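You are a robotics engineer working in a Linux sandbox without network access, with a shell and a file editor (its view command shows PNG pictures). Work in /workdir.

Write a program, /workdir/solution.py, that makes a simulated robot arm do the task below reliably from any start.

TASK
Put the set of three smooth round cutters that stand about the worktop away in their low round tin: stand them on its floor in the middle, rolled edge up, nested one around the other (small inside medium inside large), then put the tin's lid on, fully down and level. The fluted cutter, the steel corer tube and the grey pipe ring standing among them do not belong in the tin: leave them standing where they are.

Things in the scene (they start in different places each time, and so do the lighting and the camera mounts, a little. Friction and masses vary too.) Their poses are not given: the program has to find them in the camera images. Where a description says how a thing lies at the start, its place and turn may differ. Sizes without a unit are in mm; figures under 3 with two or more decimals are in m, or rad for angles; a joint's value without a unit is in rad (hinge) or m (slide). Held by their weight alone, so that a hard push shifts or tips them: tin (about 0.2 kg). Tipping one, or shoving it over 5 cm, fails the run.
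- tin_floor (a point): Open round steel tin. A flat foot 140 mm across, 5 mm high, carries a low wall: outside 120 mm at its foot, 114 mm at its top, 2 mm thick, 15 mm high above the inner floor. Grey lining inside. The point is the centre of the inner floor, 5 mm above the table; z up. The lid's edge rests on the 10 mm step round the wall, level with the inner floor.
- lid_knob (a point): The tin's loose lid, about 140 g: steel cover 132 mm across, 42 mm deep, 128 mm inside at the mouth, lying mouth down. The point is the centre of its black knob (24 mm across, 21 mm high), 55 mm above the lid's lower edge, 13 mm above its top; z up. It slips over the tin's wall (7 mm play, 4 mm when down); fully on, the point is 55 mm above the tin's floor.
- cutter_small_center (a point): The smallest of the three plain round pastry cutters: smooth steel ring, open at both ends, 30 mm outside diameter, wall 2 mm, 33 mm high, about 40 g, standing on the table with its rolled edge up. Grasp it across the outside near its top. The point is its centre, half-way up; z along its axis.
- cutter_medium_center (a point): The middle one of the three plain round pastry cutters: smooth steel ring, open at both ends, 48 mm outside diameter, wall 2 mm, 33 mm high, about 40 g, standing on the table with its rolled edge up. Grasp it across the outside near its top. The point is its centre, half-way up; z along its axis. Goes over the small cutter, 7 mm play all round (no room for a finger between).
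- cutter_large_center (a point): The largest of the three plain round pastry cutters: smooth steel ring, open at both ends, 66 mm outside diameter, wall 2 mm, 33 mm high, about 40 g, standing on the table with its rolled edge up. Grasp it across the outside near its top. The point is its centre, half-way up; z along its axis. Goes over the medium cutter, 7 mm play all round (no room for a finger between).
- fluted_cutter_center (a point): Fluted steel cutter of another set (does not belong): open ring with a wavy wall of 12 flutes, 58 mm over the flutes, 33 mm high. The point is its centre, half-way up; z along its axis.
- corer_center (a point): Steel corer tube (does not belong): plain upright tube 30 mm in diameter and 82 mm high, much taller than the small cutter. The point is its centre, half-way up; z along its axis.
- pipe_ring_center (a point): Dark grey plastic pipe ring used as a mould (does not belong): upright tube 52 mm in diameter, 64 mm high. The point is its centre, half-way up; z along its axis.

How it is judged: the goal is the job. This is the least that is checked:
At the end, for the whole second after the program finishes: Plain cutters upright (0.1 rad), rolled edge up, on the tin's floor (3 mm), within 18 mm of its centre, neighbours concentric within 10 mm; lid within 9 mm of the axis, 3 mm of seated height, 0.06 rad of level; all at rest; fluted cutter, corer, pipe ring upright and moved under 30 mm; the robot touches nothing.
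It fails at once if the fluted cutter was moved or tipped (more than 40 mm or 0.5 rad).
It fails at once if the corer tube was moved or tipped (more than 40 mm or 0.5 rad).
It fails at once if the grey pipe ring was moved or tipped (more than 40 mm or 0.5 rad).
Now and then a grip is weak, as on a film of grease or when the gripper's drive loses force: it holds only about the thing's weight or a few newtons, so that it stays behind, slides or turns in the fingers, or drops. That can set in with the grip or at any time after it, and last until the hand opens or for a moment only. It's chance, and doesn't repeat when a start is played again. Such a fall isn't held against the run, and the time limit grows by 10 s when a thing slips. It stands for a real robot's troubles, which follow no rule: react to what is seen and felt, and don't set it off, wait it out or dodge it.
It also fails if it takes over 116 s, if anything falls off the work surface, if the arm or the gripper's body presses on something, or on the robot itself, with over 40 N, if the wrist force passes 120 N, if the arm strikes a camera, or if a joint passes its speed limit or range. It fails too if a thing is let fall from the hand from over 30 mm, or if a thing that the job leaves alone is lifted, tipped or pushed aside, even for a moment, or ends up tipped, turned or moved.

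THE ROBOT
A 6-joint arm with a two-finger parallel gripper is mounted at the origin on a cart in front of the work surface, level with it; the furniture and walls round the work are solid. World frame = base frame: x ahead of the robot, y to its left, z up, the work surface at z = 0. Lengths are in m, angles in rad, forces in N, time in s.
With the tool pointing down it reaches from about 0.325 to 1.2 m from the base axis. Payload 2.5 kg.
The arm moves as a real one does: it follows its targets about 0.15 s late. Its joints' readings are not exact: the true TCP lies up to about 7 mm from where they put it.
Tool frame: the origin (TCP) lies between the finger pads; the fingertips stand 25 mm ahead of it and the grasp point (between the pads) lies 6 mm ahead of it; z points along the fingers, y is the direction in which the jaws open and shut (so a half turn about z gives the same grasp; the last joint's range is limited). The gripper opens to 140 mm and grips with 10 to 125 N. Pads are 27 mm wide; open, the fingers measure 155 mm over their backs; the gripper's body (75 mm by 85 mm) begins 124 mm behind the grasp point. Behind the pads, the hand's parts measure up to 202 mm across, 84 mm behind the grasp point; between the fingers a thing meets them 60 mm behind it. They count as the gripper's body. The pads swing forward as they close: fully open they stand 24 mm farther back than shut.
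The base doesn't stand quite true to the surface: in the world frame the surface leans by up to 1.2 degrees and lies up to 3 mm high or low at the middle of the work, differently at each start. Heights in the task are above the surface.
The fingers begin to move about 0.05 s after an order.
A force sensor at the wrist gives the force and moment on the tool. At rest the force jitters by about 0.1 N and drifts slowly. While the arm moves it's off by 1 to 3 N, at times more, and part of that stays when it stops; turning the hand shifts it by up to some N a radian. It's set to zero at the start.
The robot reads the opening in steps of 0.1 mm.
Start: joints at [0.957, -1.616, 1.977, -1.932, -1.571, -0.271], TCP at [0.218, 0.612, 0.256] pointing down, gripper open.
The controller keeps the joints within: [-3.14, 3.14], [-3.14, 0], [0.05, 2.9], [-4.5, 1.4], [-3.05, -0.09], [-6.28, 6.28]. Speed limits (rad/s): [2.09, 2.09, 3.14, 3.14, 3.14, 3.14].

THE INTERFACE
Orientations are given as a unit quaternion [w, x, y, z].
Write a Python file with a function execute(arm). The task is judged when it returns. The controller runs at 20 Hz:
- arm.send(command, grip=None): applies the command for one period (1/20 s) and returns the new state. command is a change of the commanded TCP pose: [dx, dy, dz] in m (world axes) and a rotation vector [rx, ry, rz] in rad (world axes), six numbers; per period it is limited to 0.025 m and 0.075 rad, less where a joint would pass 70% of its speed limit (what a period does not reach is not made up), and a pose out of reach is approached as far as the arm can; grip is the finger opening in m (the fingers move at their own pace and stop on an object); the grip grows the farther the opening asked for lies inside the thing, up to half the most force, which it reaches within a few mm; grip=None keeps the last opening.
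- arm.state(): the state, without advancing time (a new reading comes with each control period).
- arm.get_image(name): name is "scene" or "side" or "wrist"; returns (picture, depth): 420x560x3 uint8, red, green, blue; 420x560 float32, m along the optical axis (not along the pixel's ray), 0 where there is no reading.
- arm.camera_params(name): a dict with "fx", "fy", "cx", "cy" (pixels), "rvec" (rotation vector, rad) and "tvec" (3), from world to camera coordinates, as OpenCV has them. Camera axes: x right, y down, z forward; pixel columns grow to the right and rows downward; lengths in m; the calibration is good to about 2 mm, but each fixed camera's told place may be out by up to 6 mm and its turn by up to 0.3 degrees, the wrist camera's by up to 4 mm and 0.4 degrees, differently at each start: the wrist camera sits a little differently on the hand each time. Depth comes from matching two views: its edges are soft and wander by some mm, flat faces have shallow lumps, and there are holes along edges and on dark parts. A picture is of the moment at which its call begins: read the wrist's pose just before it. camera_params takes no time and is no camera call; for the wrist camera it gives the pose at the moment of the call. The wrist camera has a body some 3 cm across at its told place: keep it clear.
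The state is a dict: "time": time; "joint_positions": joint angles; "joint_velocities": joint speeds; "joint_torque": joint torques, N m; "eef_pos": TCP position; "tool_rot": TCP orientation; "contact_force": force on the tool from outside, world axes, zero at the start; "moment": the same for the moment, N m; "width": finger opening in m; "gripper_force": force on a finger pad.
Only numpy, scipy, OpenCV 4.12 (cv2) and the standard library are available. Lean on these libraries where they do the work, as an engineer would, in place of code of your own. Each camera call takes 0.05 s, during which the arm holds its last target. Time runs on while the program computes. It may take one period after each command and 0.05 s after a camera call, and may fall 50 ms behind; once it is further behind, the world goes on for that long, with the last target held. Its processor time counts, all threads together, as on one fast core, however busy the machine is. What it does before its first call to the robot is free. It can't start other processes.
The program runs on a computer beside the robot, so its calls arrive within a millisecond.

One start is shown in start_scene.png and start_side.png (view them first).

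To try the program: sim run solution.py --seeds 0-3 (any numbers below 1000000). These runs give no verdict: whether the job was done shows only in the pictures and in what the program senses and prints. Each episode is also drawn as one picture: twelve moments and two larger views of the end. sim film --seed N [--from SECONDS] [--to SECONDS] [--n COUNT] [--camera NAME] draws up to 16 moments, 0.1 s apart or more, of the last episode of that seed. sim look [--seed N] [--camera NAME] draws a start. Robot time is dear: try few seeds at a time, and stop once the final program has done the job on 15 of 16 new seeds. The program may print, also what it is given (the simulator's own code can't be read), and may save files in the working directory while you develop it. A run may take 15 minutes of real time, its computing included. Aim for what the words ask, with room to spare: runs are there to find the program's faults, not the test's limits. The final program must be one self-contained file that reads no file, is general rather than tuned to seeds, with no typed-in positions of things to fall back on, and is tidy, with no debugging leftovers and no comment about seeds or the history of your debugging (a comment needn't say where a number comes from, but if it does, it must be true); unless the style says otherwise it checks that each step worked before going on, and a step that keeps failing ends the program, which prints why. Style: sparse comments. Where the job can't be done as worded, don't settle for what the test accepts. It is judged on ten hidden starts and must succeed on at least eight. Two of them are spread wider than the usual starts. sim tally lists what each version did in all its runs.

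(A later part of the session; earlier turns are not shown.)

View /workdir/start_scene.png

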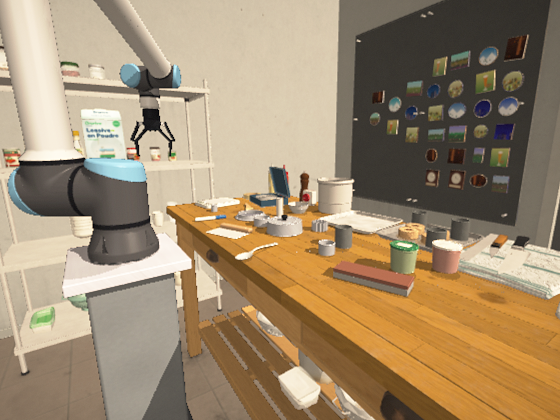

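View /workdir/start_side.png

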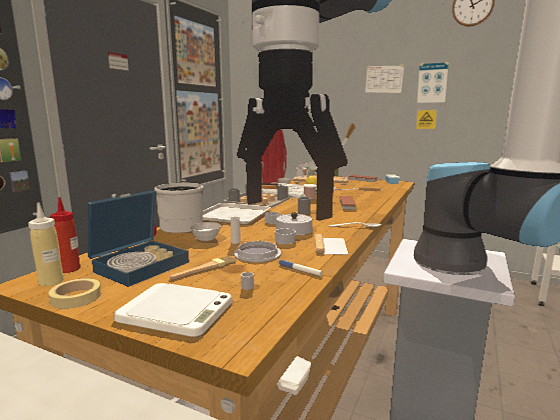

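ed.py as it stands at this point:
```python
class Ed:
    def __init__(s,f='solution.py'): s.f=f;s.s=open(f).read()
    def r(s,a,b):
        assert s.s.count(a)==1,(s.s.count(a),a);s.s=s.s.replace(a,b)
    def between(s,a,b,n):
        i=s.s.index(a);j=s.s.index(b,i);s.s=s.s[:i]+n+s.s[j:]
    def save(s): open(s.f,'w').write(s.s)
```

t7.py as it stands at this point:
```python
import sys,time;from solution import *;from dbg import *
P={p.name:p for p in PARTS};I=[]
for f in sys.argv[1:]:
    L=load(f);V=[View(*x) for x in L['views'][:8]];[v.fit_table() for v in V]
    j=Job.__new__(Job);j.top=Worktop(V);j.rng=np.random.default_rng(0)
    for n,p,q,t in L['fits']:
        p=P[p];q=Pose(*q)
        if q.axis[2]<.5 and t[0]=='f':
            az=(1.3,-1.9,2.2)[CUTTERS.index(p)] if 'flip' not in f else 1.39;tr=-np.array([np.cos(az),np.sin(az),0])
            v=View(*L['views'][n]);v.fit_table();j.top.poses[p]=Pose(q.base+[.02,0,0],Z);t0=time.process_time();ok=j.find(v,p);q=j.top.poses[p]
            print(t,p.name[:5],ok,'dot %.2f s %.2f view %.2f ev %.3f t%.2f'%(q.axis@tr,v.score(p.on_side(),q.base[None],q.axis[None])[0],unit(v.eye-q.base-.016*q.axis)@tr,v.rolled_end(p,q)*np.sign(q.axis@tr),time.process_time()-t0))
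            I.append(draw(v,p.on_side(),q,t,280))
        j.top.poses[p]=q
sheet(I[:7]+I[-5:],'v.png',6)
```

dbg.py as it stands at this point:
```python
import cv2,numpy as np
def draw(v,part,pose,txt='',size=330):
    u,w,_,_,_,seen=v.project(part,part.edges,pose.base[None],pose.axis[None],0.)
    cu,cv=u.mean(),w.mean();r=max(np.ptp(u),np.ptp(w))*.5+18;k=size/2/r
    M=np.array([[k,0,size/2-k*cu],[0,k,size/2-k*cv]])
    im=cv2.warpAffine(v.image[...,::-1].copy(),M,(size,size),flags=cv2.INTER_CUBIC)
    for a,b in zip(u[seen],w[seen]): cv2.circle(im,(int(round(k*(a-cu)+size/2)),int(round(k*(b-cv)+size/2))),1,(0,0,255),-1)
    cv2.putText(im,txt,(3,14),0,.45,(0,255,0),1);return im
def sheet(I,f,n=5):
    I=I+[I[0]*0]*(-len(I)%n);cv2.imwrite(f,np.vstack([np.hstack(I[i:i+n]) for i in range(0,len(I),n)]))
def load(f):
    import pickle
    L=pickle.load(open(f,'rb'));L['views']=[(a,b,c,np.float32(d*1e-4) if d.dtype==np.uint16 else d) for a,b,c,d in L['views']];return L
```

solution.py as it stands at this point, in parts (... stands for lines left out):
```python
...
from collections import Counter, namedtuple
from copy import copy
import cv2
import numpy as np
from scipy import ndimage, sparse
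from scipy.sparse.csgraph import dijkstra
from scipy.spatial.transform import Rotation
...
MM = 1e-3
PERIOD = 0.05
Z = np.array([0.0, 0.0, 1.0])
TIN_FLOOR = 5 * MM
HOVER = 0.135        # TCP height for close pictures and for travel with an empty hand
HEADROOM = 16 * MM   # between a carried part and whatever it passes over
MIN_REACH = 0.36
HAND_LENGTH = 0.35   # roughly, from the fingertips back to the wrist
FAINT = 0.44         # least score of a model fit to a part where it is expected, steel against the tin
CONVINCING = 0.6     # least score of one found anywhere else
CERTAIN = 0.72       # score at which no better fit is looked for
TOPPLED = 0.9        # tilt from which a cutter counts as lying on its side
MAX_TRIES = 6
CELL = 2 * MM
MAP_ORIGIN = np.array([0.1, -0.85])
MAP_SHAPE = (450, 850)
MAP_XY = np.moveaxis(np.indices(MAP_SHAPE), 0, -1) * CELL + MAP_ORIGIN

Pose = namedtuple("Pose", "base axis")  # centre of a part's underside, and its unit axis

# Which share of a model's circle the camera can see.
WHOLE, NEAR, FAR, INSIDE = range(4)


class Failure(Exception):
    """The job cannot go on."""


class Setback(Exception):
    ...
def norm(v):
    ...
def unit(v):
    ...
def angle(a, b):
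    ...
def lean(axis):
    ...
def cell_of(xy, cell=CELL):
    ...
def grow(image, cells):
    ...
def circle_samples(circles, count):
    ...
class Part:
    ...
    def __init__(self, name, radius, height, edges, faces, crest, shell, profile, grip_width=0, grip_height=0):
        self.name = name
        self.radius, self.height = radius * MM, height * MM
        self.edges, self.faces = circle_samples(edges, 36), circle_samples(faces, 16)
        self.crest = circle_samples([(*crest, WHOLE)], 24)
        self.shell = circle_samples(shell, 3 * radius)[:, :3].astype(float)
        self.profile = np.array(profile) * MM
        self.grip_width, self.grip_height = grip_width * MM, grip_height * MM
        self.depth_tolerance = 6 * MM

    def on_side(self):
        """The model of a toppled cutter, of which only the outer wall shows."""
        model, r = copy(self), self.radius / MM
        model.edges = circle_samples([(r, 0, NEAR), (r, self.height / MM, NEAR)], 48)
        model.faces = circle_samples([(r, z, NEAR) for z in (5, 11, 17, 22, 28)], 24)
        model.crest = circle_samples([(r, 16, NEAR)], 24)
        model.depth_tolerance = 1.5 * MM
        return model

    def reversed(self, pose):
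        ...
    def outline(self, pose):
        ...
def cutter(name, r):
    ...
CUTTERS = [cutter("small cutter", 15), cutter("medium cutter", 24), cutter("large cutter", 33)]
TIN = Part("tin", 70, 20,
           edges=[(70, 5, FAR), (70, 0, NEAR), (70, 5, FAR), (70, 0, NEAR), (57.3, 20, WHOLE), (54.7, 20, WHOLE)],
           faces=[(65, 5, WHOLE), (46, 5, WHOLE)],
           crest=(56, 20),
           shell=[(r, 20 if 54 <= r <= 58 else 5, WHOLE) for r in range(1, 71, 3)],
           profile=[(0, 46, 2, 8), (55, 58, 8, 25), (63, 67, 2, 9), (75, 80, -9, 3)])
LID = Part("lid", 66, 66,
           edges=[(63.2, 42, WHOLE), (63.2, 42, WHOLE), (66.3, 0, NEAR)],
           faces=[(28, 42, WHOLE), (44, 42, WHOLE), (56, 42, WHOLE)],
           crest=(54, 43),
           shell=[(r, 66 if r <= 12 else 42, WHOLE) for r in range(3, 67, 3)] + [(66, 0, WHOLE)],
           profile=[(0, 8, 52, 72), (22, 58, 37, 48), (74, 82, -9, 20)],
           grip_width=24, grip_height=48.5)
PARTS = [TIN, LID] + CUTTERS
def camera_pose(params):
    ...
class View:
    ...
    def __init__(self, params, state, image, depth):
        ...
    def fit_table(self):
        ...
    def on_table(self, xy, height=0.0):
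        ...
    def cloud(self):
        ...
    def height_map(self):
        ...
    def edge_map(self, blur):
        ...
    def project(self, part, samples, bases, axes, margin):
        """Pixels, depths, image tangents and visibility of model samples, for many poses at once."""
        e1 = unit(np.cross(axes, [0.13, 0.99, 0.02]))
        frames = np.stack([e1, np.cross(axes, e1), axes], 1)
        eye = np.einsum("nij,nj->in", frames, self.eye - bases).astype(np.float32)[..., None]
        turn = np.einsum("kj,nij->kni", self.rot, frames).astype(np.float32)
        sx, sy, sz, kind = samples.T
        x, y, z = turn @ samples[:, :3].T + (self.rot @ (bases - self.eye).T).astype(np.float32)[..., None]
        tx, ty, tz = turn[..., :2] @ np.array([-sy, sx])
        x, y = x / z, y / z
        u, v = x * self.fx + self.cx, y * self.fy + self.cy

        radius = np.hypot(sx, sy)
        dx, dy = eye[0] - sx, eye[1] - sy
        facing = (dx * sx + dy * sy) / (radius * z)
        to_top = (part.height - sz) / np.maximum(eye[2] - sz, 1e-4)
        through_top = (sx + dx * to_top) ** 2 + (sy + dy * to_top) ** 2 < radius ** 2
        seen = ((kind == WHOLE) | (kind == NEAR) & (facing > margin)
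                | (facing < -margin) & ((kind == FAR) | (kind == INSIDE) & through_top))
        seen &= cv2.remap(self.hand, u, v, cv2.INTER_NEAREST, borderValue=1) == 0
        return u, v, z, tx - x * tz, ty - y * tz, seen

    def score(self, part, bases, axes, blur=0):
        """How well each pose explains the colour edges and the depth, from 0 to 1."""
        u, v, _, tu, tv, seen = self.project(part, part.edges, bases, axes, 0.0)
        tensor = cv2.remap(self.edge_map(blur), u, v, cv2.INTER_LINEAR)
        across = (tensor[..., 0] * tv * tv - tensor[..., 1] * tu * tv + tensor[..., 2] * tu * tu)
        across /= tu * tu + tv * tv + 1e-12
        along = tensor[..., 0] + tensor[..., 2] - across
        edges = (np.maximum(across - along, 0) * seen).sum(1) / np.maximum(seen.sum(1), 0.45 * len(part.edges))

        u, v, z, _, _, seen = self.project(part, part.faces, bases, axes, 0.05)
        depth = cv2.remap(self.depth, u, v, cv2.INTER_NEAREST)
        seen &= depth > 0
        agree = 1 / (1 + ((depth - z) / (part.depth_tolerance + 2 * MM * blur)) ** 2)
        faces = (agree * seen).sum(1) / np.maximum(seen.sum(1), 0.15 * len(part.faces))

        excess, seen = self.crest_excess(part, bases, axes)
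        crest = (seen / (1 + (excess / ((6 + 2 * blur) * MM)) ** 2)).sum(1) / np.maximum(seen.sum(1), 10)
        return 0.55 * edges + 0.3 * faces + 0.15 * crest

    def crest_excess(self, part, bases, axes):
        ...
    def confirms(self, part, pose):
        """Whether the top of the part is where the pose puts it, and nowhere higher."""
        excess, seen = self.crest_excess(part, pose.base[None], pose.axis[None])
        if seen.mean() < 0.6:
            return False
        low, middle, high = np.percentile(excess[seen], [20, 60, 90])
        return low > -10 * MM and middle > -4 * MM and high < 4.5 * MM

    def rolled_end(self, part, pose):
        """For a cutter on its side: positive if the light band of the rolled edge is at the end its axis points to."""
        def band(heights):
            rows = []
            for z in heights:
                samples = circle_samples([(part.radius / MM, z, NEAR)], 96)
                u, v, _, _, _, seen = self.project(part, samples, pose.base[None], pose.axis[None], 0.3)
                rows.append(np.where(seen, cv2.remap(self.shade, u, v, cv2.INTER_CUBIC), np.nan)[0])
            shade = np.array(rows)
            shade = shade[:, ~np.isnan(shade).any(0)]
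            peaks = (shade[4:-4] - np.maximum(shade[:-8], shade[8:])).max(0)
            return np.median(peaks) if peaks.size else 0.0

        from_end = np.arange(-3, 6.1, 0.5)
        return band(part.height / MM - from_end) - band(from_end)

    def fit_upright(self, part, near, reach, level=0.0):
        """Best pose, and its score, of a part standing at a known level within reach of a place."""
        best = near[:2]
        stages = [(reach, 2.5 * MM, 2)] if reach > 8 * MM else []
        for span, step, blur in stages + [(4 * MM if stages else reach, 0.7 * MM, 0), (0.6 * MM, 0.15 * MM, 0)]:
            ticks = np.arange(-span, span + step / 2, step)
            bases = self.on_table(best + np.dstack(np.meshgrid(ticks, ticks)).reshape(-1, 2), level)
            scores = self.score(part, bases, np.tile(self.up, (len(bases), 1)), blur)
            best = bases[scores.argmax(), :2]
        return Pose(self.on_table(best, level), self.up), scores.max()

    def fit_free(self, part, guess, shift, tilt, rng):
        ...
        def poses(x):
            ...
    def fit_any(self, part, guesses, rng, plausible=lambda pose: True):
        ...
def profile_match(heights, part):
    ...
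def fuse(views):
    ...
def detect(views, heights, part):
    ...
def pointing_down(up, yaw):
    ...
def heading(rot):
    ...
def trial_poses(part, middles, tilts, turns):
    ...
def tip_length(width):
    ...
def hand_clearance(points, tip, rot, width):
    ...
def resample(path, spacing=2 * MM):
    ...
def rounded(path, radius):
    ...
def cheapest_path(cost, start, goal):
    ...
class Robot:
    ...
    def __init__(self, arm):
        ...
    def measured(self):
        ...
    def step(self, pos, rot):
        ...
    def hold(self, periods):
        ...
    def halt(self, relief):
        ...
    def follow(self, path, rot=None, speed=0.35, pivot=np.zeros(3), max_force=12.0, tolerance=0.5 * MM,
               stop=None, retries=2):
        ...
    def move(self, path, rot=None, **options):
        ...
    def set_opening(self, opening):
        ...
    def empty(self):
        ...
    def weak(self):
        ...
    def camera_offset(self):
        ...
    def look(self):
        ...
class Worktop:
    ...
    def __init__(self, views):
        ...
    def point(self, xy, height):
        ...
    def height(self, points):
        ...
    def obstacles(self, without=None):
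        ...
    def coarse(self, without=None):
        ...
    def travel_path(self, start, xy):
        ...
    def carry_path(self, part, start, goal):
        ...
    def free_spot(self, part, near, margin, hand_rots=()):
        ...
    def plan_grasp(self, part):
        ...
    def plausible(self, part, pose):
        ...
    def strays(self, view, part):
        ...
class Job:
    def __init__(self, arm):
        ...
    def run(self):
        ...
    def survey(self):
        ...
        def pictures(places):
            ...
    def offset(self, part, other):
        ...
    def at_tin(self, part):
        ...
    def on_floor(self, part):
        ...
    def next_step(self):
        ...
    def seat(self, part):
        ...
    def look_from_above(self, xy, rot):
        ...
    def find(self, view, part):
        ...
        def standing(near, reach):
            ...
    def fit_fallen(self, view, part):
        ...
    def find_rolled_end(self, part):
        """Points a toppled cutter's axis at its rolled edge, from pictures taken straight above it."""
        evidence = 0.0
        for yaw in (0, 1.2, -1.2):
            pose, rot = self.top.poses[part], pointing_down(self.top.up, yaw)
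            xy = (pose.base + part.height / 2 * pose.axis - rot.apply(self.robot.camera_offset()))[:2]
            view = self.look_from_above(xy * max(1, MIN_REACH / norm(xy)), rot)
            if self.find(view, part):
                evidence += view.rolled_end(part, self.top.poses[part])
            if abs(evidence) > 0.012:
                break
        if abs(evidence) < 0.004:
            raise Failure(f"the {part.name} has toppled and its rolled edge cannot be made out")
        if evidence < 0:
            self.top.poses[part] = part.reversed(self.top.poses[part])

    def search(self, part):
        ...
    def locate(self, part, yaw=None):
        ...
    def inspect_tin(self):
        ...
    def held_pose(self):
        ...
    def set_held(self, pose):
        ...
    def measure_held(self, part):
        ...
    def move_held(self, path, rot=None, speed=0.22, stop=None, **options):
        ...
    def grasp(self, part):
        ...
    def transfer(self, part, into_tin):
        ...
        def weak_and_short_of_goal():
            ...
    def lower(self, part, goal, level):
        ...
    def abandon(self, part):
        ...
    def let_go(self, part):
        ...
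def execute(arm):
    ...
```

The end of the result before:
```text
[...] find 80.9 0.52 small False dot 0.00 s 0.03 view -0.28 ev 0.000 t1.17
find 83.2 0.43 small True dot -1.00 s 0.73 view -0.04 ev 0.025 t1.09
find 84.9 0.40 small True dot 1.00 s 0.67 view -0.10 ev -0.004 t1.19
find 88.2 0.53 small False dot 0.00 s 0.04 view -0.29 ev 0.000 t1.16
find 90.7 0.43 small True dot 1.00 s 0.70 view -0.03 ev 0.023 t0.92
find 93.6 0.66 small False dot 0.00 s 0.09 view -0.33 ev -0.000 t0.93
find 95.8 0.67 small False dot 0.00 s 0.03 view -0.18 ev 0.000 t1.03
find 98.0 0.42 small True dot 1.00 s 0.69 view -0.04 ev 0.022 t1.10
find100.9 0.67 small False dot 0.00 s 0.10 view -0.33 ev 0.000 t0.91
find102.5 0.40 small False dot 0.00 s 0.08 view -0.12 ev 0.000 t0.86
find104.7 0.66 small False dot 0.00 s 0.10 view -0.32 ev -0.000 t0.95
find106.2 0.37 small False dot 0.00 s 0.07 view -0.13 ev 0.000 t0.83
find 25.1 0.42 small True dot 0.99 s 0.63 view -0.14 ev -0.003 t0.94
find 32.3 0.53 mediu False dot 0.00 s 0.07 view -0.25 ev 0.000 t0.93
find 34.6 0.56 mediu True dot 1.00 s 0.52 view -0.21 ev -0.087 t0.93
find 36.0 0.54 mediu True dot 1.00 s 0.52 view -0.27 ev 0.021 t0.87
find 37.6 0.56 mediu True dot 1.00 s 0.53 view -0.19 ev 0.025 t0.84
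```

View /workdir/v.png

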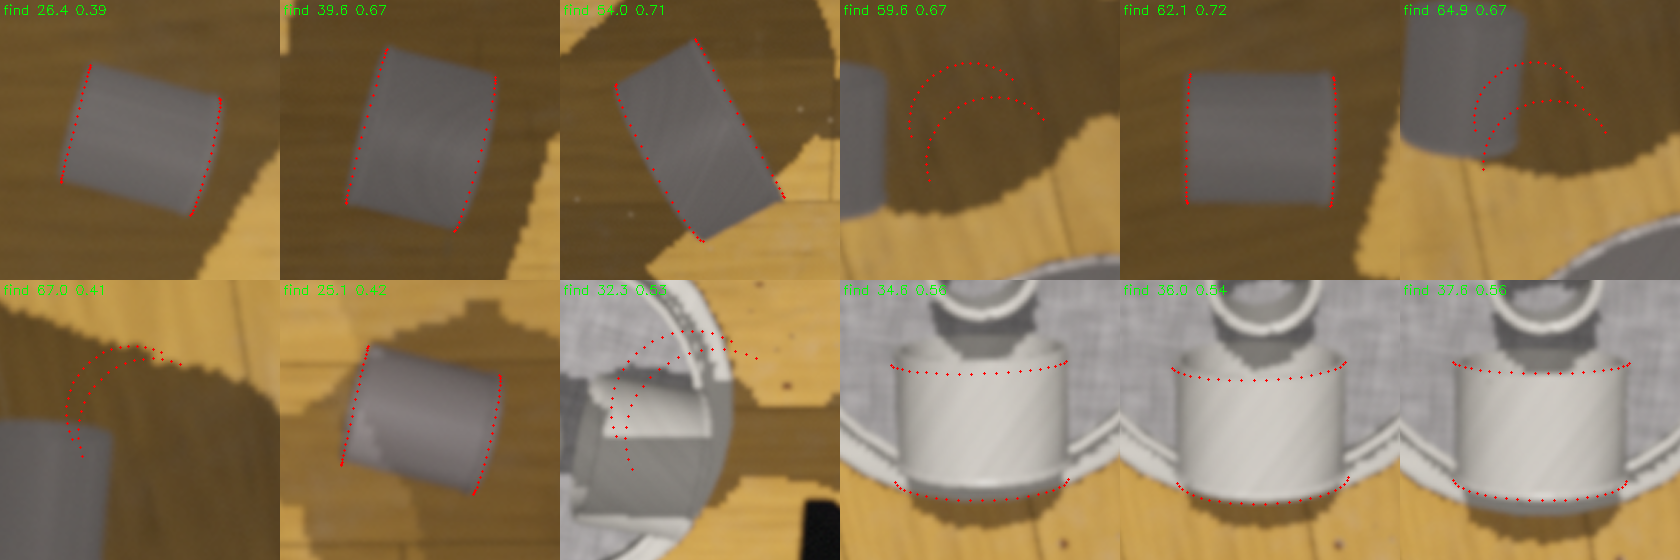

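```bash
cd /workdir; python3 - <<'E'
from ed import *
e=Ed()
e.r("WHOLE, NEAR, FAR, INSIDE = range(4)","WHOLE, NEAR, FAR, INSIDE, END, FLANK = range(6)")
e.r("# Which share of a model's circle the camera can see.","# Which share of a model's circle the camera can see; END and FLANK make up a tube's silhouette.")
e.r("of which only the outer wall shows","known by its silhouette and its curved wall")
e.r("        model.edges = circle_samples([(r, 0, NEAR), (r, self.height / MM, NEAR)], 48)\n","        model.edges = circle_samples([(r, 0, END), (r, 33, END)] + [(r, z, FLANK) for z in range(3, 31, 3)], 36)\n        model.least_edges = 50\n")
e.r("        self.depth_tolerance = 6 * MM\n","        self.least_edges, self.depth_tolerance = 0.45 * len(self.edges), 6 * MM\n")
e.r("0.45 * len(part.edges))","part.least_edges)")
e.r("turn[..., :2] @ np.array([-sy, sx])","turn @ np.array([-sy * (kind != FLANK), sx * (kind != FLANK), kind == FLANK])")
e.between("        seen = ((kind == WHOLE)","        seen &= cv2",'''        end_shows = (eye[2] - sz) * (sz - part.height / 2) > 0
        seen = ((kind == WHOLE) | (kind == NEAR) & (facing > margin)
                | (facing < -margin) & ((kind == FAR) | (kind == INSIDE) & through_top)
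                | (kind == END) & ((facing < 0) == end_shows) | (kind == FLANK) & (np.abs(facing) < 0.12))
''')
e.r("return np.median(peaks) if","return np.clip(np.median(peaks), 0, 0.025) if")
e.r("abs(evidence) > 0.012","abs(evidence) > 0.015")
e.save()
E
OMP_NUM_THREADS=1 python3 t7.py d/r564825.pkl d/r705242.pkl d/flip.pkl
```

```text
find 26.4 0.39 small True dot -1.00 s 0.76 view -0.11 ev 0.021 t0.87
find 39.6 0.67 mediu True dot 1.00 s 0.79 view 0.12 ev 0.017 t0.93
find 54.0 0.71 large True dot -0.99 s 0.76 view 0.10 ev 0.020 t0.84
find 59.6 0.67 small True dot -1.00 s 0.76 view -0.29 ev -0.004 t0.87
find 62.1 0.72 small True dot -1.00 s 0.75 view -0.04 ev 0.022 t1.03
find 64.9 0.67 small True dot -1.00 s 0.79 view -0.27 ev -0.004 t0.94
find 67.0 0.41 small True dot -1.00 s 0.78 view -0.18 ev 0.020 t1.00
find 68.2 0.66 small True dot 1.00 s 0.75 view -0.28 ev -0.005 t0.89
find 70.5 0.42 small True dot -1.00 s 0.75 view -0.04 ev 0.021 t0.92
find 73.3 0.55 small True dot 1.00 s 0.77 view -0.28 ev -0.004 t0.95
find 75.8 0.67 small True dot -1.00 s 0.77 view -0.23 ev 0.019 t1.03
find 78.1 0.42 small True dot -1.00 s 0.76 view -0.04 ev 0.021 t0.90
find 80.9 0.52 small True dot -1.00 s 0.78 view -0.29 ev -0.006 t0.91
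find 83.2 0.43 small True dot -1.00 s 0.76 view -0.04 ev 0.020 t0.93
find 84.9 0.40 small True dot -1.00 s 0.76 view -0.10 ev -0.004 t1.06
find 88.2 0.53 small True dot -1.00 s 0.78 view -0.29 ev -0.004 t0.88
find 90.7 0.43 small True dot -1.00 s 0.76 view -0.04 ev 0.022 t0.99
find 93.6 0.66 small True dot 1.00 s 0.73 view -0.28 ev -0.004 t0.91
find 95.8 0.67 small True dot -1.00 s 0.77 view -0.19 ev 0.020 t1.06
find 98.0 0.42 small True dot -1.00 s 0.76 view -0.04 ev 0.021 t1.08
find100.9 0.67 small True dot -1.00 s 0.77 view -0.29 ev -0.002 t0.93
find102.5 0.40 small True dot -1.00 s 0.77 view -0.19 ev 0.021 t0.85
find104.7 0.66 small True dot -1.00 s 0.75 view -0.28 ev -0.004 t0.99
find106.2 0.37 small True dot -1.00 s 0.77 view -0.19 ev 0.020 t0.97
find 25.1 0.42 small True dot -1.00 s 0.77 view -0.14 ev -0.007 t0.99
find 32.3 0.53 mediu True dot -1.00 s 0.52 view -0.20 ev 0.018 t1.30
find 34.6 0.56 mediu True dot -1.00 s 0.56 view -0.20 ev 0.021 t1.28
find 36.0 0.54 mediu True dot -1.00 s 0.56 view -0.27 ev 0.020 t1.24
find 37.6 0.56 mediu True dot -1.00 s 0.57 view -0.20 ev 0.022 t1.33
```

```bash
cd /workdir; python3 - <<'E'
from ed import *
e=Ed()
e.r("cv2.remap(self.shade, u, v, cv2.INTER_CUBIC)","cv2.remap(blue, u, v, cv2.INTER_CUBIC)")
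e.r("shade[:, ~np.isnan(shade).any(0)]\n","shade[:, ~np.isnan(shade).any(0) & (shade[0] < shade[-1] + 0.03)]  # glare hides the band\n")
e.r("np.clip(np.median(peaks), 0, 0.025) if peaks.size else 0.0","np.clip(np.median(peaks) - 0.012, -0.012, 0.012) if peaks.size > 8 else 0.0")
e.r("        from_end = ","        blue = np.log(self.image[..., 2] + np.float32(20))\n        from_end = ")
e.r('''"""For a cutter on its side: positive if the light band of the rolled edge is at the end its axis points to."""''','''"""For a toppled cutter: positive if the rolled edge's light band is at the end its axis points to."""''')
e.save()
f=Ed('lay.py');f.r("zip(CUTTERS,(1.3,-1.9,2.2))","([(CUTTERS[0],1.3)] if j.top.poses[TIN].base[0]<.45 else [(CUTTERS[2],2.6)])");f.save()
E
OMP_NUM_THREADS=1 python3 t7.py d/r564825.pkl d/r705242.pkl d/flip.pkl | grep -o "ev [-0-9.]*" | tr '\n' ' '; cp d/r564825.pkl d/lay3.pkl
cat solution.py hook.py lay.py > devl.py; sim run devl.py --seeds 3-4 | cut -c1-110 | grep -v "h5.0 tilt0.00"; cat solution.py hook.py fault.py > devf.py; sim run devf.py --seeds 2 | cut -c1-110| grep -v "h5.0 tilt0.00"
```

```text
ev 0.018 ev 0.015 ev 0.018 ev 0.018 ev 0.018 ev 0.018 ev 0.018 ev 0.019 ev 0.018 ev 0.019 ev 0.016 ev 0.018 ev 0.017 ev 0.017 ev 0.018 ev 0.019 ev 0.018 ev 0.018 ev 0.017 ev 0.018 ev 0.020 ev 0.018 ev 0.018 ev 0.018 ev -0.008 ev 0.014 ev 0.020 ev 0.019 ev 0.020 seed 3: stopped at 17.17 s: the program stopped with an error, or used up its computing time (17.17 s, 0.47 s 
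  peaks (forces smoothed over 0.04 s; joint_speed as a share of its limit): {'wrist_N': 7.05, 'joint_speed': 0
  printed:
    Traceback (most recent call last):
      File "/workdir/devl.py", line 981, in execute
        try:_e(arm)
            ~~^^^^^
      File "/workdir/devl.py", line 948, in execute
        Job(arm).run()
        ~~~~~~~~~~~~^^
      File "/workdir/devl.py", line 656, in run
        self.survey()
        ~~~~~~~~~~~^^
      File "/workdir/devl.py", line 993, in _s2
        st=j.held_pose().base;g=j.top.free_spot(part,st,.06,.56)
                                ~~~~~~~~~~~~~~~^^^^^^^^^^^^^^^^^
      File "/workdir/devl.py", line 581, in free_spot
        for rot in hand_rots:
                   ^^^^^^^^^
    TypeError: 'float' object is not iterable
    tin [393.6 310.3] 0.71; lid [ 606.9 -240.9] 0.83; small [471.4 -84.9] 0.70; mediu [605.  -1.] 0.68; large 
     13.9 find small [467.4 -85.3] h0.0 tilt0.00 s0.72 
    d/r564825.pkl
seed 4: stopped at 17.82 s: the program stopped with an error, or used up its computing time (17.82 s, 0.42 s 
  peaks (forces smoothed over 0.04 s; joint_speed as a share of its limit): {'wrist_N': 6.86, 'joint_speed': 0
  printed:
    Traceback (most recent call last):
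      File "/workdir/devl.py", line 981, in execute
        try:_e(arm)
            ~~^^^^^
      File "/workdir/devl.py", line 948, in execute
        Job(arm).run()
        ~~~~~~~~~~~~^^
      File "/workdir/devl.py", line 656, in run
        self.survey()
        ~~~~~~~~~~~^^
      File "/workdir/devl.py", line 993, in _s2
        st=j.held_pose().base;g=j.top.free_spot(part,st,.06,.56)
                                ~~~~~~~~~~~~~~~^^^^^^^^^^^^^^^^^
      File "/workdir/devl.py", line 581, in free_spot
        for rot in hand_rots:
                   ^^^^^^^^^
    TypeError: 'float' object is not iterable
    tin [543.2  65.4] 0.70; lid [ 554.8 -114.2] 0.84; small [412.5 301.9] 0.74; mediu [715.8  39.1] 0.76; larg
     14.4 find large [ 618.4 -326.3] h0.0 tilt0.00 s0.81 
    d/r705242.pkl
seed 3 drawn, picture: /workdir/pics/film_17_3.png
seed 4 drawn, picture: /workdir/pics/film_17_4.png
2 run
seed 2: ran (84.88 s, 4.83 s of it while the program computed)
  peaks (forces smoothed over 0.04 s; joint_speed as a share of its limit): {'wrist_N': 16.43, 'joint_speed': 
  printed:
    tin [609.8 224.6] 0.76; lid [ 510.2 -153.8] 0.88; small [ 585.2 -299.8] 0.65; mediu [661.9   3.3] 0.74; la
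     13.0 TRANSFER small cutter True
     15.2 find small [ 587.  -301.8] h0.0 tilt0.00 s0.79 
     18.0 held small [ 587.3 -302.4] h18.4 tilt0.02 s0.78 d[ 0.3 -0.5  0.9] F61 w25.8
     21.4 held small [610.5 225.8] h36.2 tilt0.02 s0.64 d[0. 0. 0.] F61 w25.8
     22.9 lower True [0.7 0.  1. ] F62
     24.3 TRANSFER medium cutter True
     25.6 find mediu [663.9   2.8] h0.0 tilt0.00 s0.81 
     28.4 held mediu [664.6   2.4] h20.2 tilt0.00 s0.80 d[ 0.6 -0.4  0.3] F62 w44.2
     29.7 INJECT ('mediu', 0.02)
    medium cutter: it slipped out of the fingers
     32.6 find mediu [605.4 208.6] h28.4 tilt1.56 s0.37 offtin 19.2
     32.6 TRANSFER medium cutter True
     34.7 find mediu [605.9 209.7] h28.3 tilt1.56 s0.44 offtin 18.0
     38.0 find mediu [609.4 206.2] h28.6 tilt1.58 s0.43 offtin 21.0
     42.6 held mediu [610.  209.9] h91.9 tilt1.57 s0.67 d[ 0.5  3.8 -1.8] F62 w43.7
     43.8 held mediu [610.2  80.9] h61.5 tilt1.56 s0.74 d[ 0.1 -0.2  0.1] F62 w43.7
     45.9 held mediu [609.9  79.4] h55.3 tilt0.01 s0.69 d[-0.  -0.1 -0.5] F62 w43.7
     48.0 lower True [ 0.5 -0.1  4.9] F62
     50.5 find mediu [609.7  80.4] h0.0 tilt0.00 s0.81 
     52.4 TRANSFER medium cutter True
     53.5 find mediu [606.   83.4] h0.0 tilt0.00 s0.81 
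     56.3 held mediu [606.6  83. ] h20.6 tilt0.00 s0.79 d[ 0.5 -0.4  0.5] F62 w44.3
     57.5 held mediu [610.4 229.1] h54.0 tilt0.00 s0.64 d[0. 0. 0.] F62 w44.3
     59.5 lower True [0.8 0.1 0.6] F62
     61.1 TRANSFER large cutter True
     63.9 find large [ 348.9 -443.8] h0.0 tilt0.00 s0.79 
     66.8 held large [ 349.6 -444.1] h46.7 tilt0.01 s0.80 d[ 0.6 -0.1  0.8] F63 w63.0
     71.5 held large [610.6 227.3] h53.6 tilt0.01 s0.72 d[-0.2 -0.  -0.9] F71 w61.2
     73.5 lower True [0.5 0.  0.9] F71
     74.9 TRANSFER lid True
     76.7 find lid [ 510.9 -154.2] h0.0 tilt0.00 s0.86 
     79.6 held lid [ 511.8 -154.4] h36.4 tilt0.02 s0.84 d[ 0.8 -0.2  0.3] F61 w18.4
     81.8 INJECT ('lid', 0.035)
    lid: it slipped out of the fingers
    Done: the cutters are nested in the tin and the lid is on.
    d/r659662.pkl
seed 2 drawn, picture: /workdir/pics/film_18_2.png
1 run
```

```bash
cd /workdir; sed -i 's/free_spot(part,st,.06,.56)/free_spot(part,st,.06,(b.rot,Rotation.align_vectors(-d,Z)[0]*b.rot))/; s/(CUTTERS\[2\],2.6)/(CUTTERS[0],1.3)/; s/\[(CUTTERS\[0\],1.3)\] if/[(CUTTERS[2],2.2)] if/' lay.py; cat solution.py hook.py lay.py > devl.py; sim run devl.py --seeds 3-4 | cut -c1-120 | grep -v "h5.0 tilt0.00"
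python3 - <<'E'
from solution import *;from dbg import *
P={p.name:p for p in PARTS};I=[]
for f,nm in (('659662','medium'),('564825','large'),('705242','small')):
    L=load('d/r%s.pkl'%f);F=[x for x in L['fits'] if x[1].startswith(nm) and x[2][1][2]>.9 and x[3][0]=='f']
    H=[x for x in L['fits'] if x[1].startswith(nm) and x[2][1][2]>.9 and x[3][0]=='h']
    for n,p,q,t in [F[0],H[0],F[1],H[1]]:
        v=View(*L['views'][n]);u,w,*_=v.project(P[p],P[p].edges,q[0][None],q[1][None],0.)
        I.append(cv2.resize(cv2.getRectSubPix(v.image[...,::-1].copy(),(int(P[p].radius*4200)+20,)*2,(int(u.mean())+.5,int(w.mean())+.5)),(400,400),interpolation=cv2.INTER_CUBIC))
sheet(I,'v.png',4)
E
```

View /workdir/v.png

```text
seed 3: ran (98.84 s, 5.39 s of it while the program computed)
  peaks (forces smoothed over 0.04 s; joint_speed as a share of its limit): {'wrist_N': 17.21, 'joint_speed': 0.67}
  printed:
    tin [393.6 310.3] 0.71; lid [ 606.9 -240.9] 0.83; small [471.4 -84.9] 0.70; mediu [605.  -1.] 0.68; large [ 489.7 -4
     14.9 find large [ 487.2 -458.3] h0.0 tilt0.00 s0.75 
     28.0 find large [ 421.4 -717.3] h31.9 tilt1.56 s0.60 
     33.6 find small [467.2 -84.5] h0.0 tilt0.00 s0.73 
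     36.6 held small [468.1 -84.1] h39.9 tilt0.02 s0.72 d[0.7 0.6 0.9] F61 w26.1
     39.1 held small [396.9 309.4] h36.3 tilt0.02 s0.58 d[0. 0. 0.] F61 w26.1
     40.6 lower True [0.8 0.  1.1] F61
     43.9 find mediu [607.3  -1.4] h0.0 tilt0.00 s0.75 
     46.7 held mediu [607.9  -1.8] h17.1 tilt0.02 s0.73 d[ 0.4 -0.3  0.7] F62 w43.7
     49.3 held mediu [397.1 309.3] h54.0 tilt0.01 s0.55 d[0. 0. 0.] F62 w43.7
     51.3 lower True [ 0.7 -0.   1. ] F62
     58.4 find large [ 421.2 -716.6] h32.4 tilt1.57 s0.48 
       END large evidence for truth 0.017
     60.7 find large [ 422.5 -717.4] h32.5 tilt1.56 s0.64 
     65.0 held large [ 423.3 -719.3] h64.9 tilt1.58 s0.69 d[ 0.6 -1.6  0.4] F63 w62.7
     65.5 held large [ 420.4 -711.1] h65.6 tilt1.58 s0.69 d[0. 0. 0.] F63 w62.7
     67.4 held large [ 419.4 -710.4] h65.7 tilt0.02 s0.84 d[ 0.3  0.1 -0.4] F63 w62.7
     69.7 lower True [ 0.2 -0.5 -0.1] F63
     72.2 find large [ 418.9 -709.8] h0.0 tilt0.00 s0.75 
     73.5 find large [ 417.9 -710.3] h0.0 tilt0.00 s0.77 
     76.2 held large [ 419. -711.] h16.6 tilt0.00 s0.74 d[ 1.1 -0.5  1. ] F63 w62.7
     82.3 held large [397.1 309.5] h54.3 tilt0.01 s0.61 d[0. 0. 0.] F63 w62.7
     84.2 lower True [ 0.6 -0.1  1.4] F63
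     88.0 find lid [ 606.1 -239.8] h0.0 tilt0.00 s0.80 
     90.7 held lid [ 606.8 -239.9] h15.2 tilt0.02 s0.80 d[ 0.7 -0.   0.3] F61 w18.1
     94.1 held lid [395.8 309.2] h54.3 tilt0.02 s0.77 d[0. 0. 0.] F61 w18.1
     96.1 lower True [0.8 0.  0.5] F61
    Done: the cutters are nested in the tin and the lid is on.
    d/r564825.pkl
seed 4: ran (36.09 s, 3.19 s of it while the program computed)
  peaks (forces smoothed over 0.04 s; joint_speed as a share of its limit): {'wrist_N': 17.92, 'joint_speed': 0.53}
  printed:
    tin [543.2  65.4] 0.70; lid [ 554.8 -114.2] 0.84; small [412.5 301.9] 0.74; mediu [715.8  39.1] 0.76; large [ 620. -
     13.2 find small [415.3 299.8] h0.0 tilt0.00 s0.81 
     25.2 find small [411.5 319.8] h14.1 tilt1.54 s0.54 
     29.0 find small [411.9 321.3] h16.0 tilt1.65 s0.50 
       END small evidence for truth -0.002
     31.4 find small [410.2 320.8] h16.6 tilt1.68 s0.47 
       END small evidence for truth 0.003
     34.8 find small [414.  319.7] h16.0 tilt1.64 s0.48 
       END small evidence for truth -0.000
    Stopped: the small cutter has toppled and its rolled edge cannot be made out.
    d/r705242.pkl
seed 3 drawn, picture: /workdir/pics/film_20_3.png
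seed 4 drawn, picture: /workdir/pics/film_20_4.png
2 run
Traceback (most recent call last):
  File "<stdin>", line 6, in <module>
IndexError: list index out of range
```

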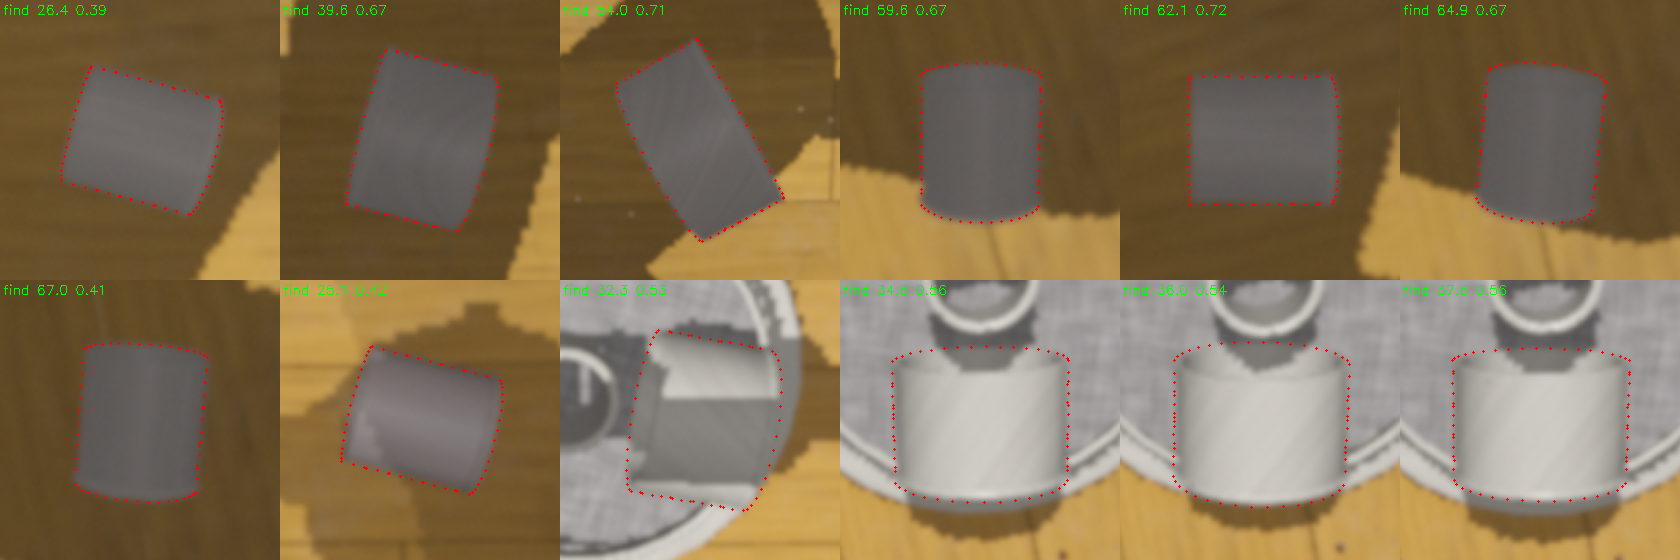

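```bash
cd /workdir; cp d/r705242.pkl d/lay4.pkl; python3 - <<'E'
from solution import *;from dbg import *
np.set_printoptions(precision=1,suppress=True,linewidth=220)
P={p.name:p for p in PARTS};I=[]
for f,nm in (('659662','medium'),('564825','large'),('705242','small')):
    L=load('d/r%s.pkl'%f);F=[x for x in L['fits'] if x[1].startswith(nm) and x[2][1][2]>.9 and x[3][0]=='f']
    H=[x for x in L['fits'] if x[1].startswith(nm) and x[2][1][2]>.9 and x[3][0]=='h']
    for n,p,q,t in ([F[0],H[0],F[1],H[1]] if nm!='small' else L['fits'][-4:]):
        v=View(*L['views'][n]);u,w,*_=v.project(P[p],P[p].edges,q[0][None],q[1][None],0.)
        I.append(cv2.resize(cv2.getRectSubPix(v.image[...,::-1].copy(),(int(P[p].radius*4200)+20,)*2,(int(u.mean())+.5,int(w.mean())+.5)),(400,400),interpolation=cv2.INTER_CUBIC))
        if nm=='small':
            zs=np.arange(-1,9,.5)
            for e in (33-zs,zs):
                a=[]
                for z in e:
                    u,w,_,_,_,s=v.project(P[p],circle_samples([(15,z,NEAR)],96),q[0][None],q[1][None],.3);a.append(np.where(s,cv2.remap(np.log(v.image[...,2]+np.float32(20)),u,w,2),np.nan)[0])
                a=np.array(a);print(t,q[1],np.nanmedian(a-a[-4],1)*100)
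sheet(I,'v.png',4)
E
```

View /workdir/v.png

```text
find 25.2 0.54 [0.2 1.  0. ] [ 0.7  2.2  5.1  6.2  5.5  3.3  2.1  1.2  0.8  0.5  0.3  0.2  0.2  0.5  0.4  0.1  0.  -0.2 -0.3 -0.2]
find 25.2 0.54 [0.2 1.  0. ] [-65.8 -56.  -40.  -26.8 -14.2  -7.1  -4.6  -3.8  -3.6  -2.9  -1.5  -0.7  -0.1   0.    0.1   0.1   0.    0.    0.    0.2]
find 29.0 0.50 [ 0.2  1.  -0.1] [-56.7 -44.4 -29.5 -14.8  -5.9  -1.6  -0.2   0.3   0.3   0.4   0.3   0.1   0.    0.2   0.2   0.    0.    0.    0.1   0.1]
find 29.0 0.50 [ 0.2  1.  -0.1] [-38.1 -21.7 -11.3  -6.   -4.4  -4.3  -3.7  -2.5  -1.1  -0.6  -0.5  -0.3  -0.1  -0.2  -0.2  -0.    0.    0.   -0.1  -0.2]
find 31.4 0.47 [ 0.2  1.  -0.1] [-56.6 -52.  -42.4 -28.6 -15.2  -6.4  -2.2  -0.4  -0.3  -0.2  -0.2   0.1  -0.   -0.    0.    0.    0.   -0.    0.    0.1]
find 31.4 0.47 [ 0.2  1.  -0.1] [-17.7  -8.7  -4.5  -2.8  -2.5  -1.8  -1.   -0.1  -0.    0.1   0.2   0.1   0.    0.1   0.1   0.1   0.   -0.1  -0.1  -0. ]
find 34.8 0.48 [ 0.2  1.  -0.1] [-53.9 -39.8 -23.8 -11.1  -4.3  -0.9   0.2   0.2   0.3   0.3   0.3   0.1  -0.1  -0.    0.1   0.    0.    0.1   0.2   0.3]
find 34.8 0.48 [ 0.2  1.  -0.1] [-48.9 -29.5 -14.6  -7.3  -4.4  -5.1  -5.   -3.8  -2.1  -0.8  -0.2   0.1  -0.1  -0.   -0.   -0.1   0.   -0.   -0.   -0.1]
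```

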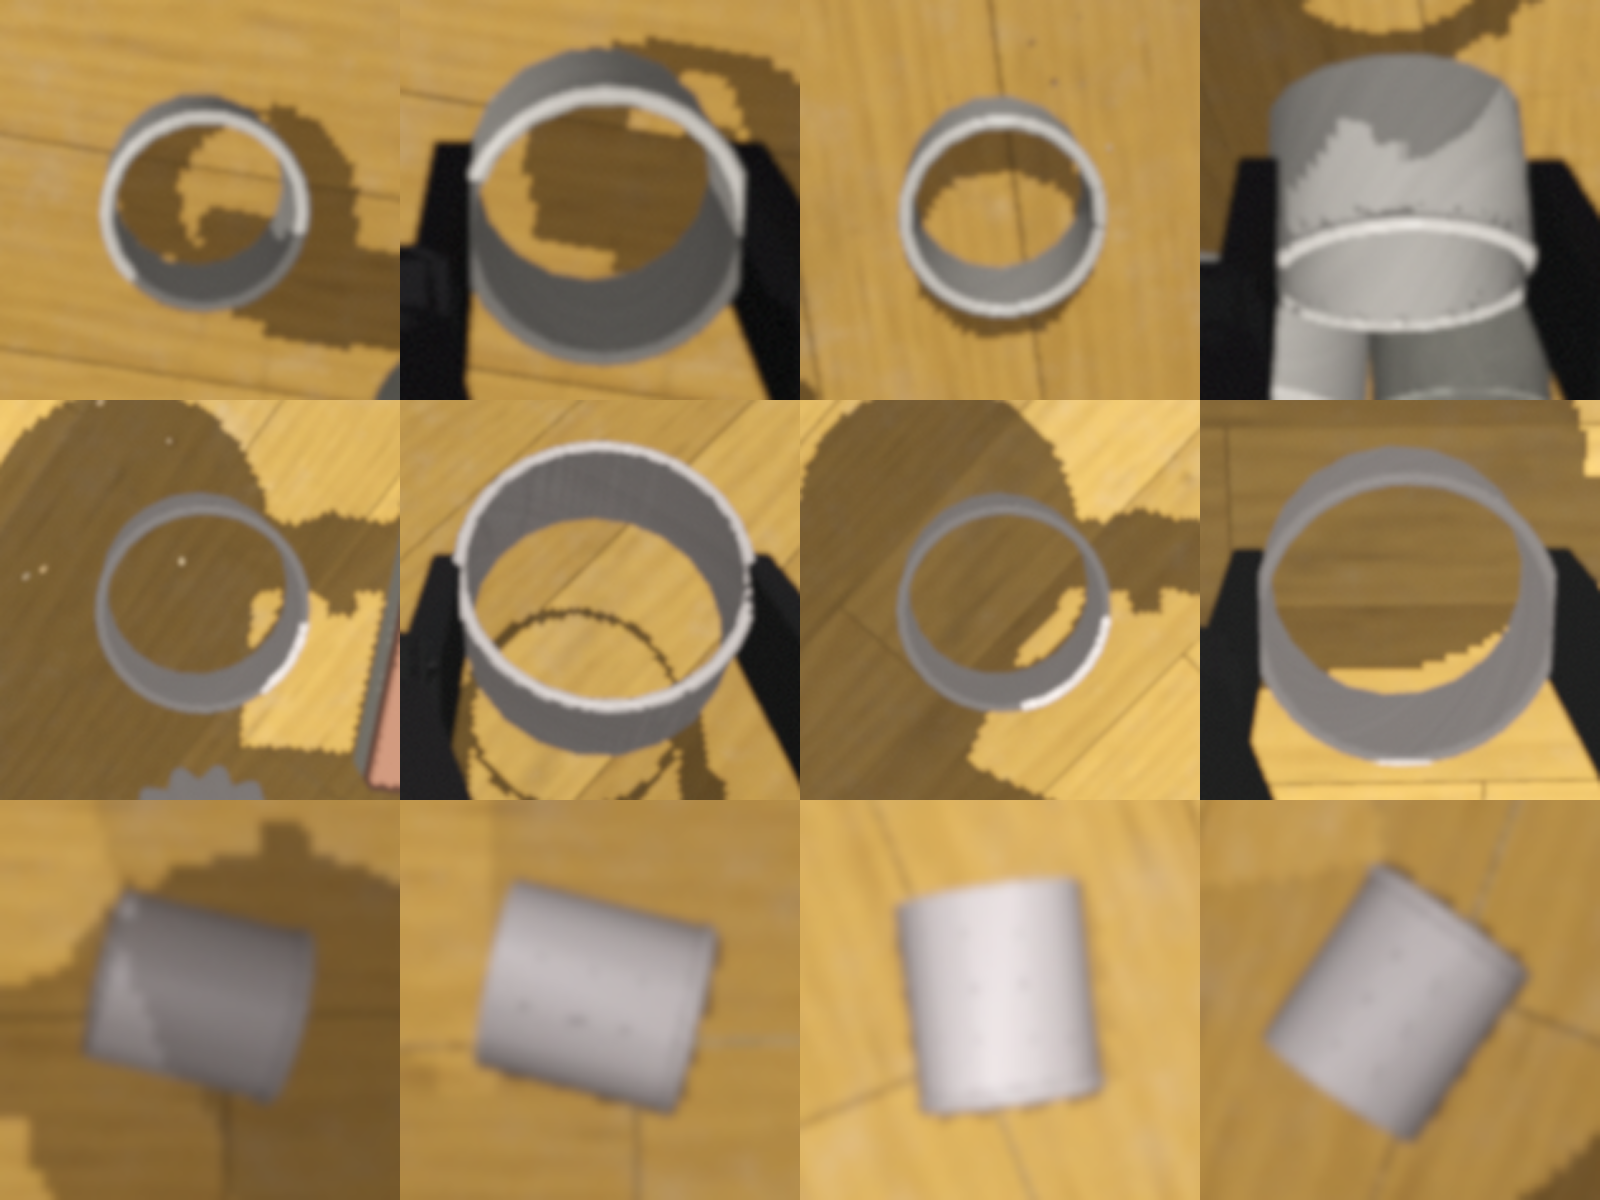

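```bash
cd /workdir; python3 - <<'E'
from ed import *
e=Ed()
e.between("    def rolled_end(","    def fit_upright(",'''    def rolled_end(self, part, pose):
        """For a toppled cutter: positive if the rolled edge, a band of another shade, is where its axis points."""
        def band(heights):
            rows = []
            for z in heights:
                samples = circle_samples([(part.radius / MM, z, NEAR)], 96)
                u, v, _, _, _, seen = self.project(part, samples, pose.base[None], pose.axis[None], 0.3)
                rows.append(np.where(seen, cv2.remap(blue, u, v, cv2.INTER_CUBIC), np.nan)[0])
            shade = np.array(rows)[:, ~np.isnan(rows).any(0)]
            if shade.shape[1] < 8:
                return 0.01
            profile = np.median(shade - shade[-4:].mean(0), axis=1)
            edge = np.abs(np.gradient(profile))[:14].argmax()
            return min(np.abs(profile[edge + 10:edge + 17]).max(), 0.025)

        blue = np.log(self.image[..., 2] + np.float32(20))
        from_end = np.arange(-1.75, 6.1, 0.25)
        return band(part.height / MM - from_end) - band(from_end)

''')
e.save()
E
OMP_NUM_THREADS=1 python3 t7.py d/lay3.pkl d/lay4.pkl d/flip.pkl d/r564825.pkl | grep -o "view.*ev [-0-9.]*" | tr '\n' '|'
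```

```text
view -0.11 ev 0.021|view 0.12 ev 0.022|view 0.10 ev 0.021|view -0.29 ev 0.023|view -0.04 ev 0.012|view -0.27 ev 0.022|view -0.18 ev 0.023|view -0.28 ev 0.015|view -0.04 ev 0.021|view -0.28 ev 0.022|view -0.23 ev 0.023|view -0.04 ev 0.022|view -0.29 ev 0.024|view -0.04 ev 0.007|view -0.10 ev 0.001|view -0.29 ev 0.024|view -0.04 ev 0.013|view -0.28 ev 0.025|view -0.19 ev 0.023|view -0.04 ev 0.023|view -0.29 ev 0.024|view -0.19 ev 0.023|view -0.28 ev 0.018|view -0.19 ev 0.022|view -0.14 ev 0.006|view 0.01 ev 0.023|view -0.00 ev 0.024|view 0.00 ev 0.021|view -0.20 ev 0.011|view -0.20 ev 0.017|view -0.27 ev 0.024|view -0.20 ev 0.013|view 0.10 ev -0.006|view 0.00 ev 0.011|view 0.19 ev 0.007|
```

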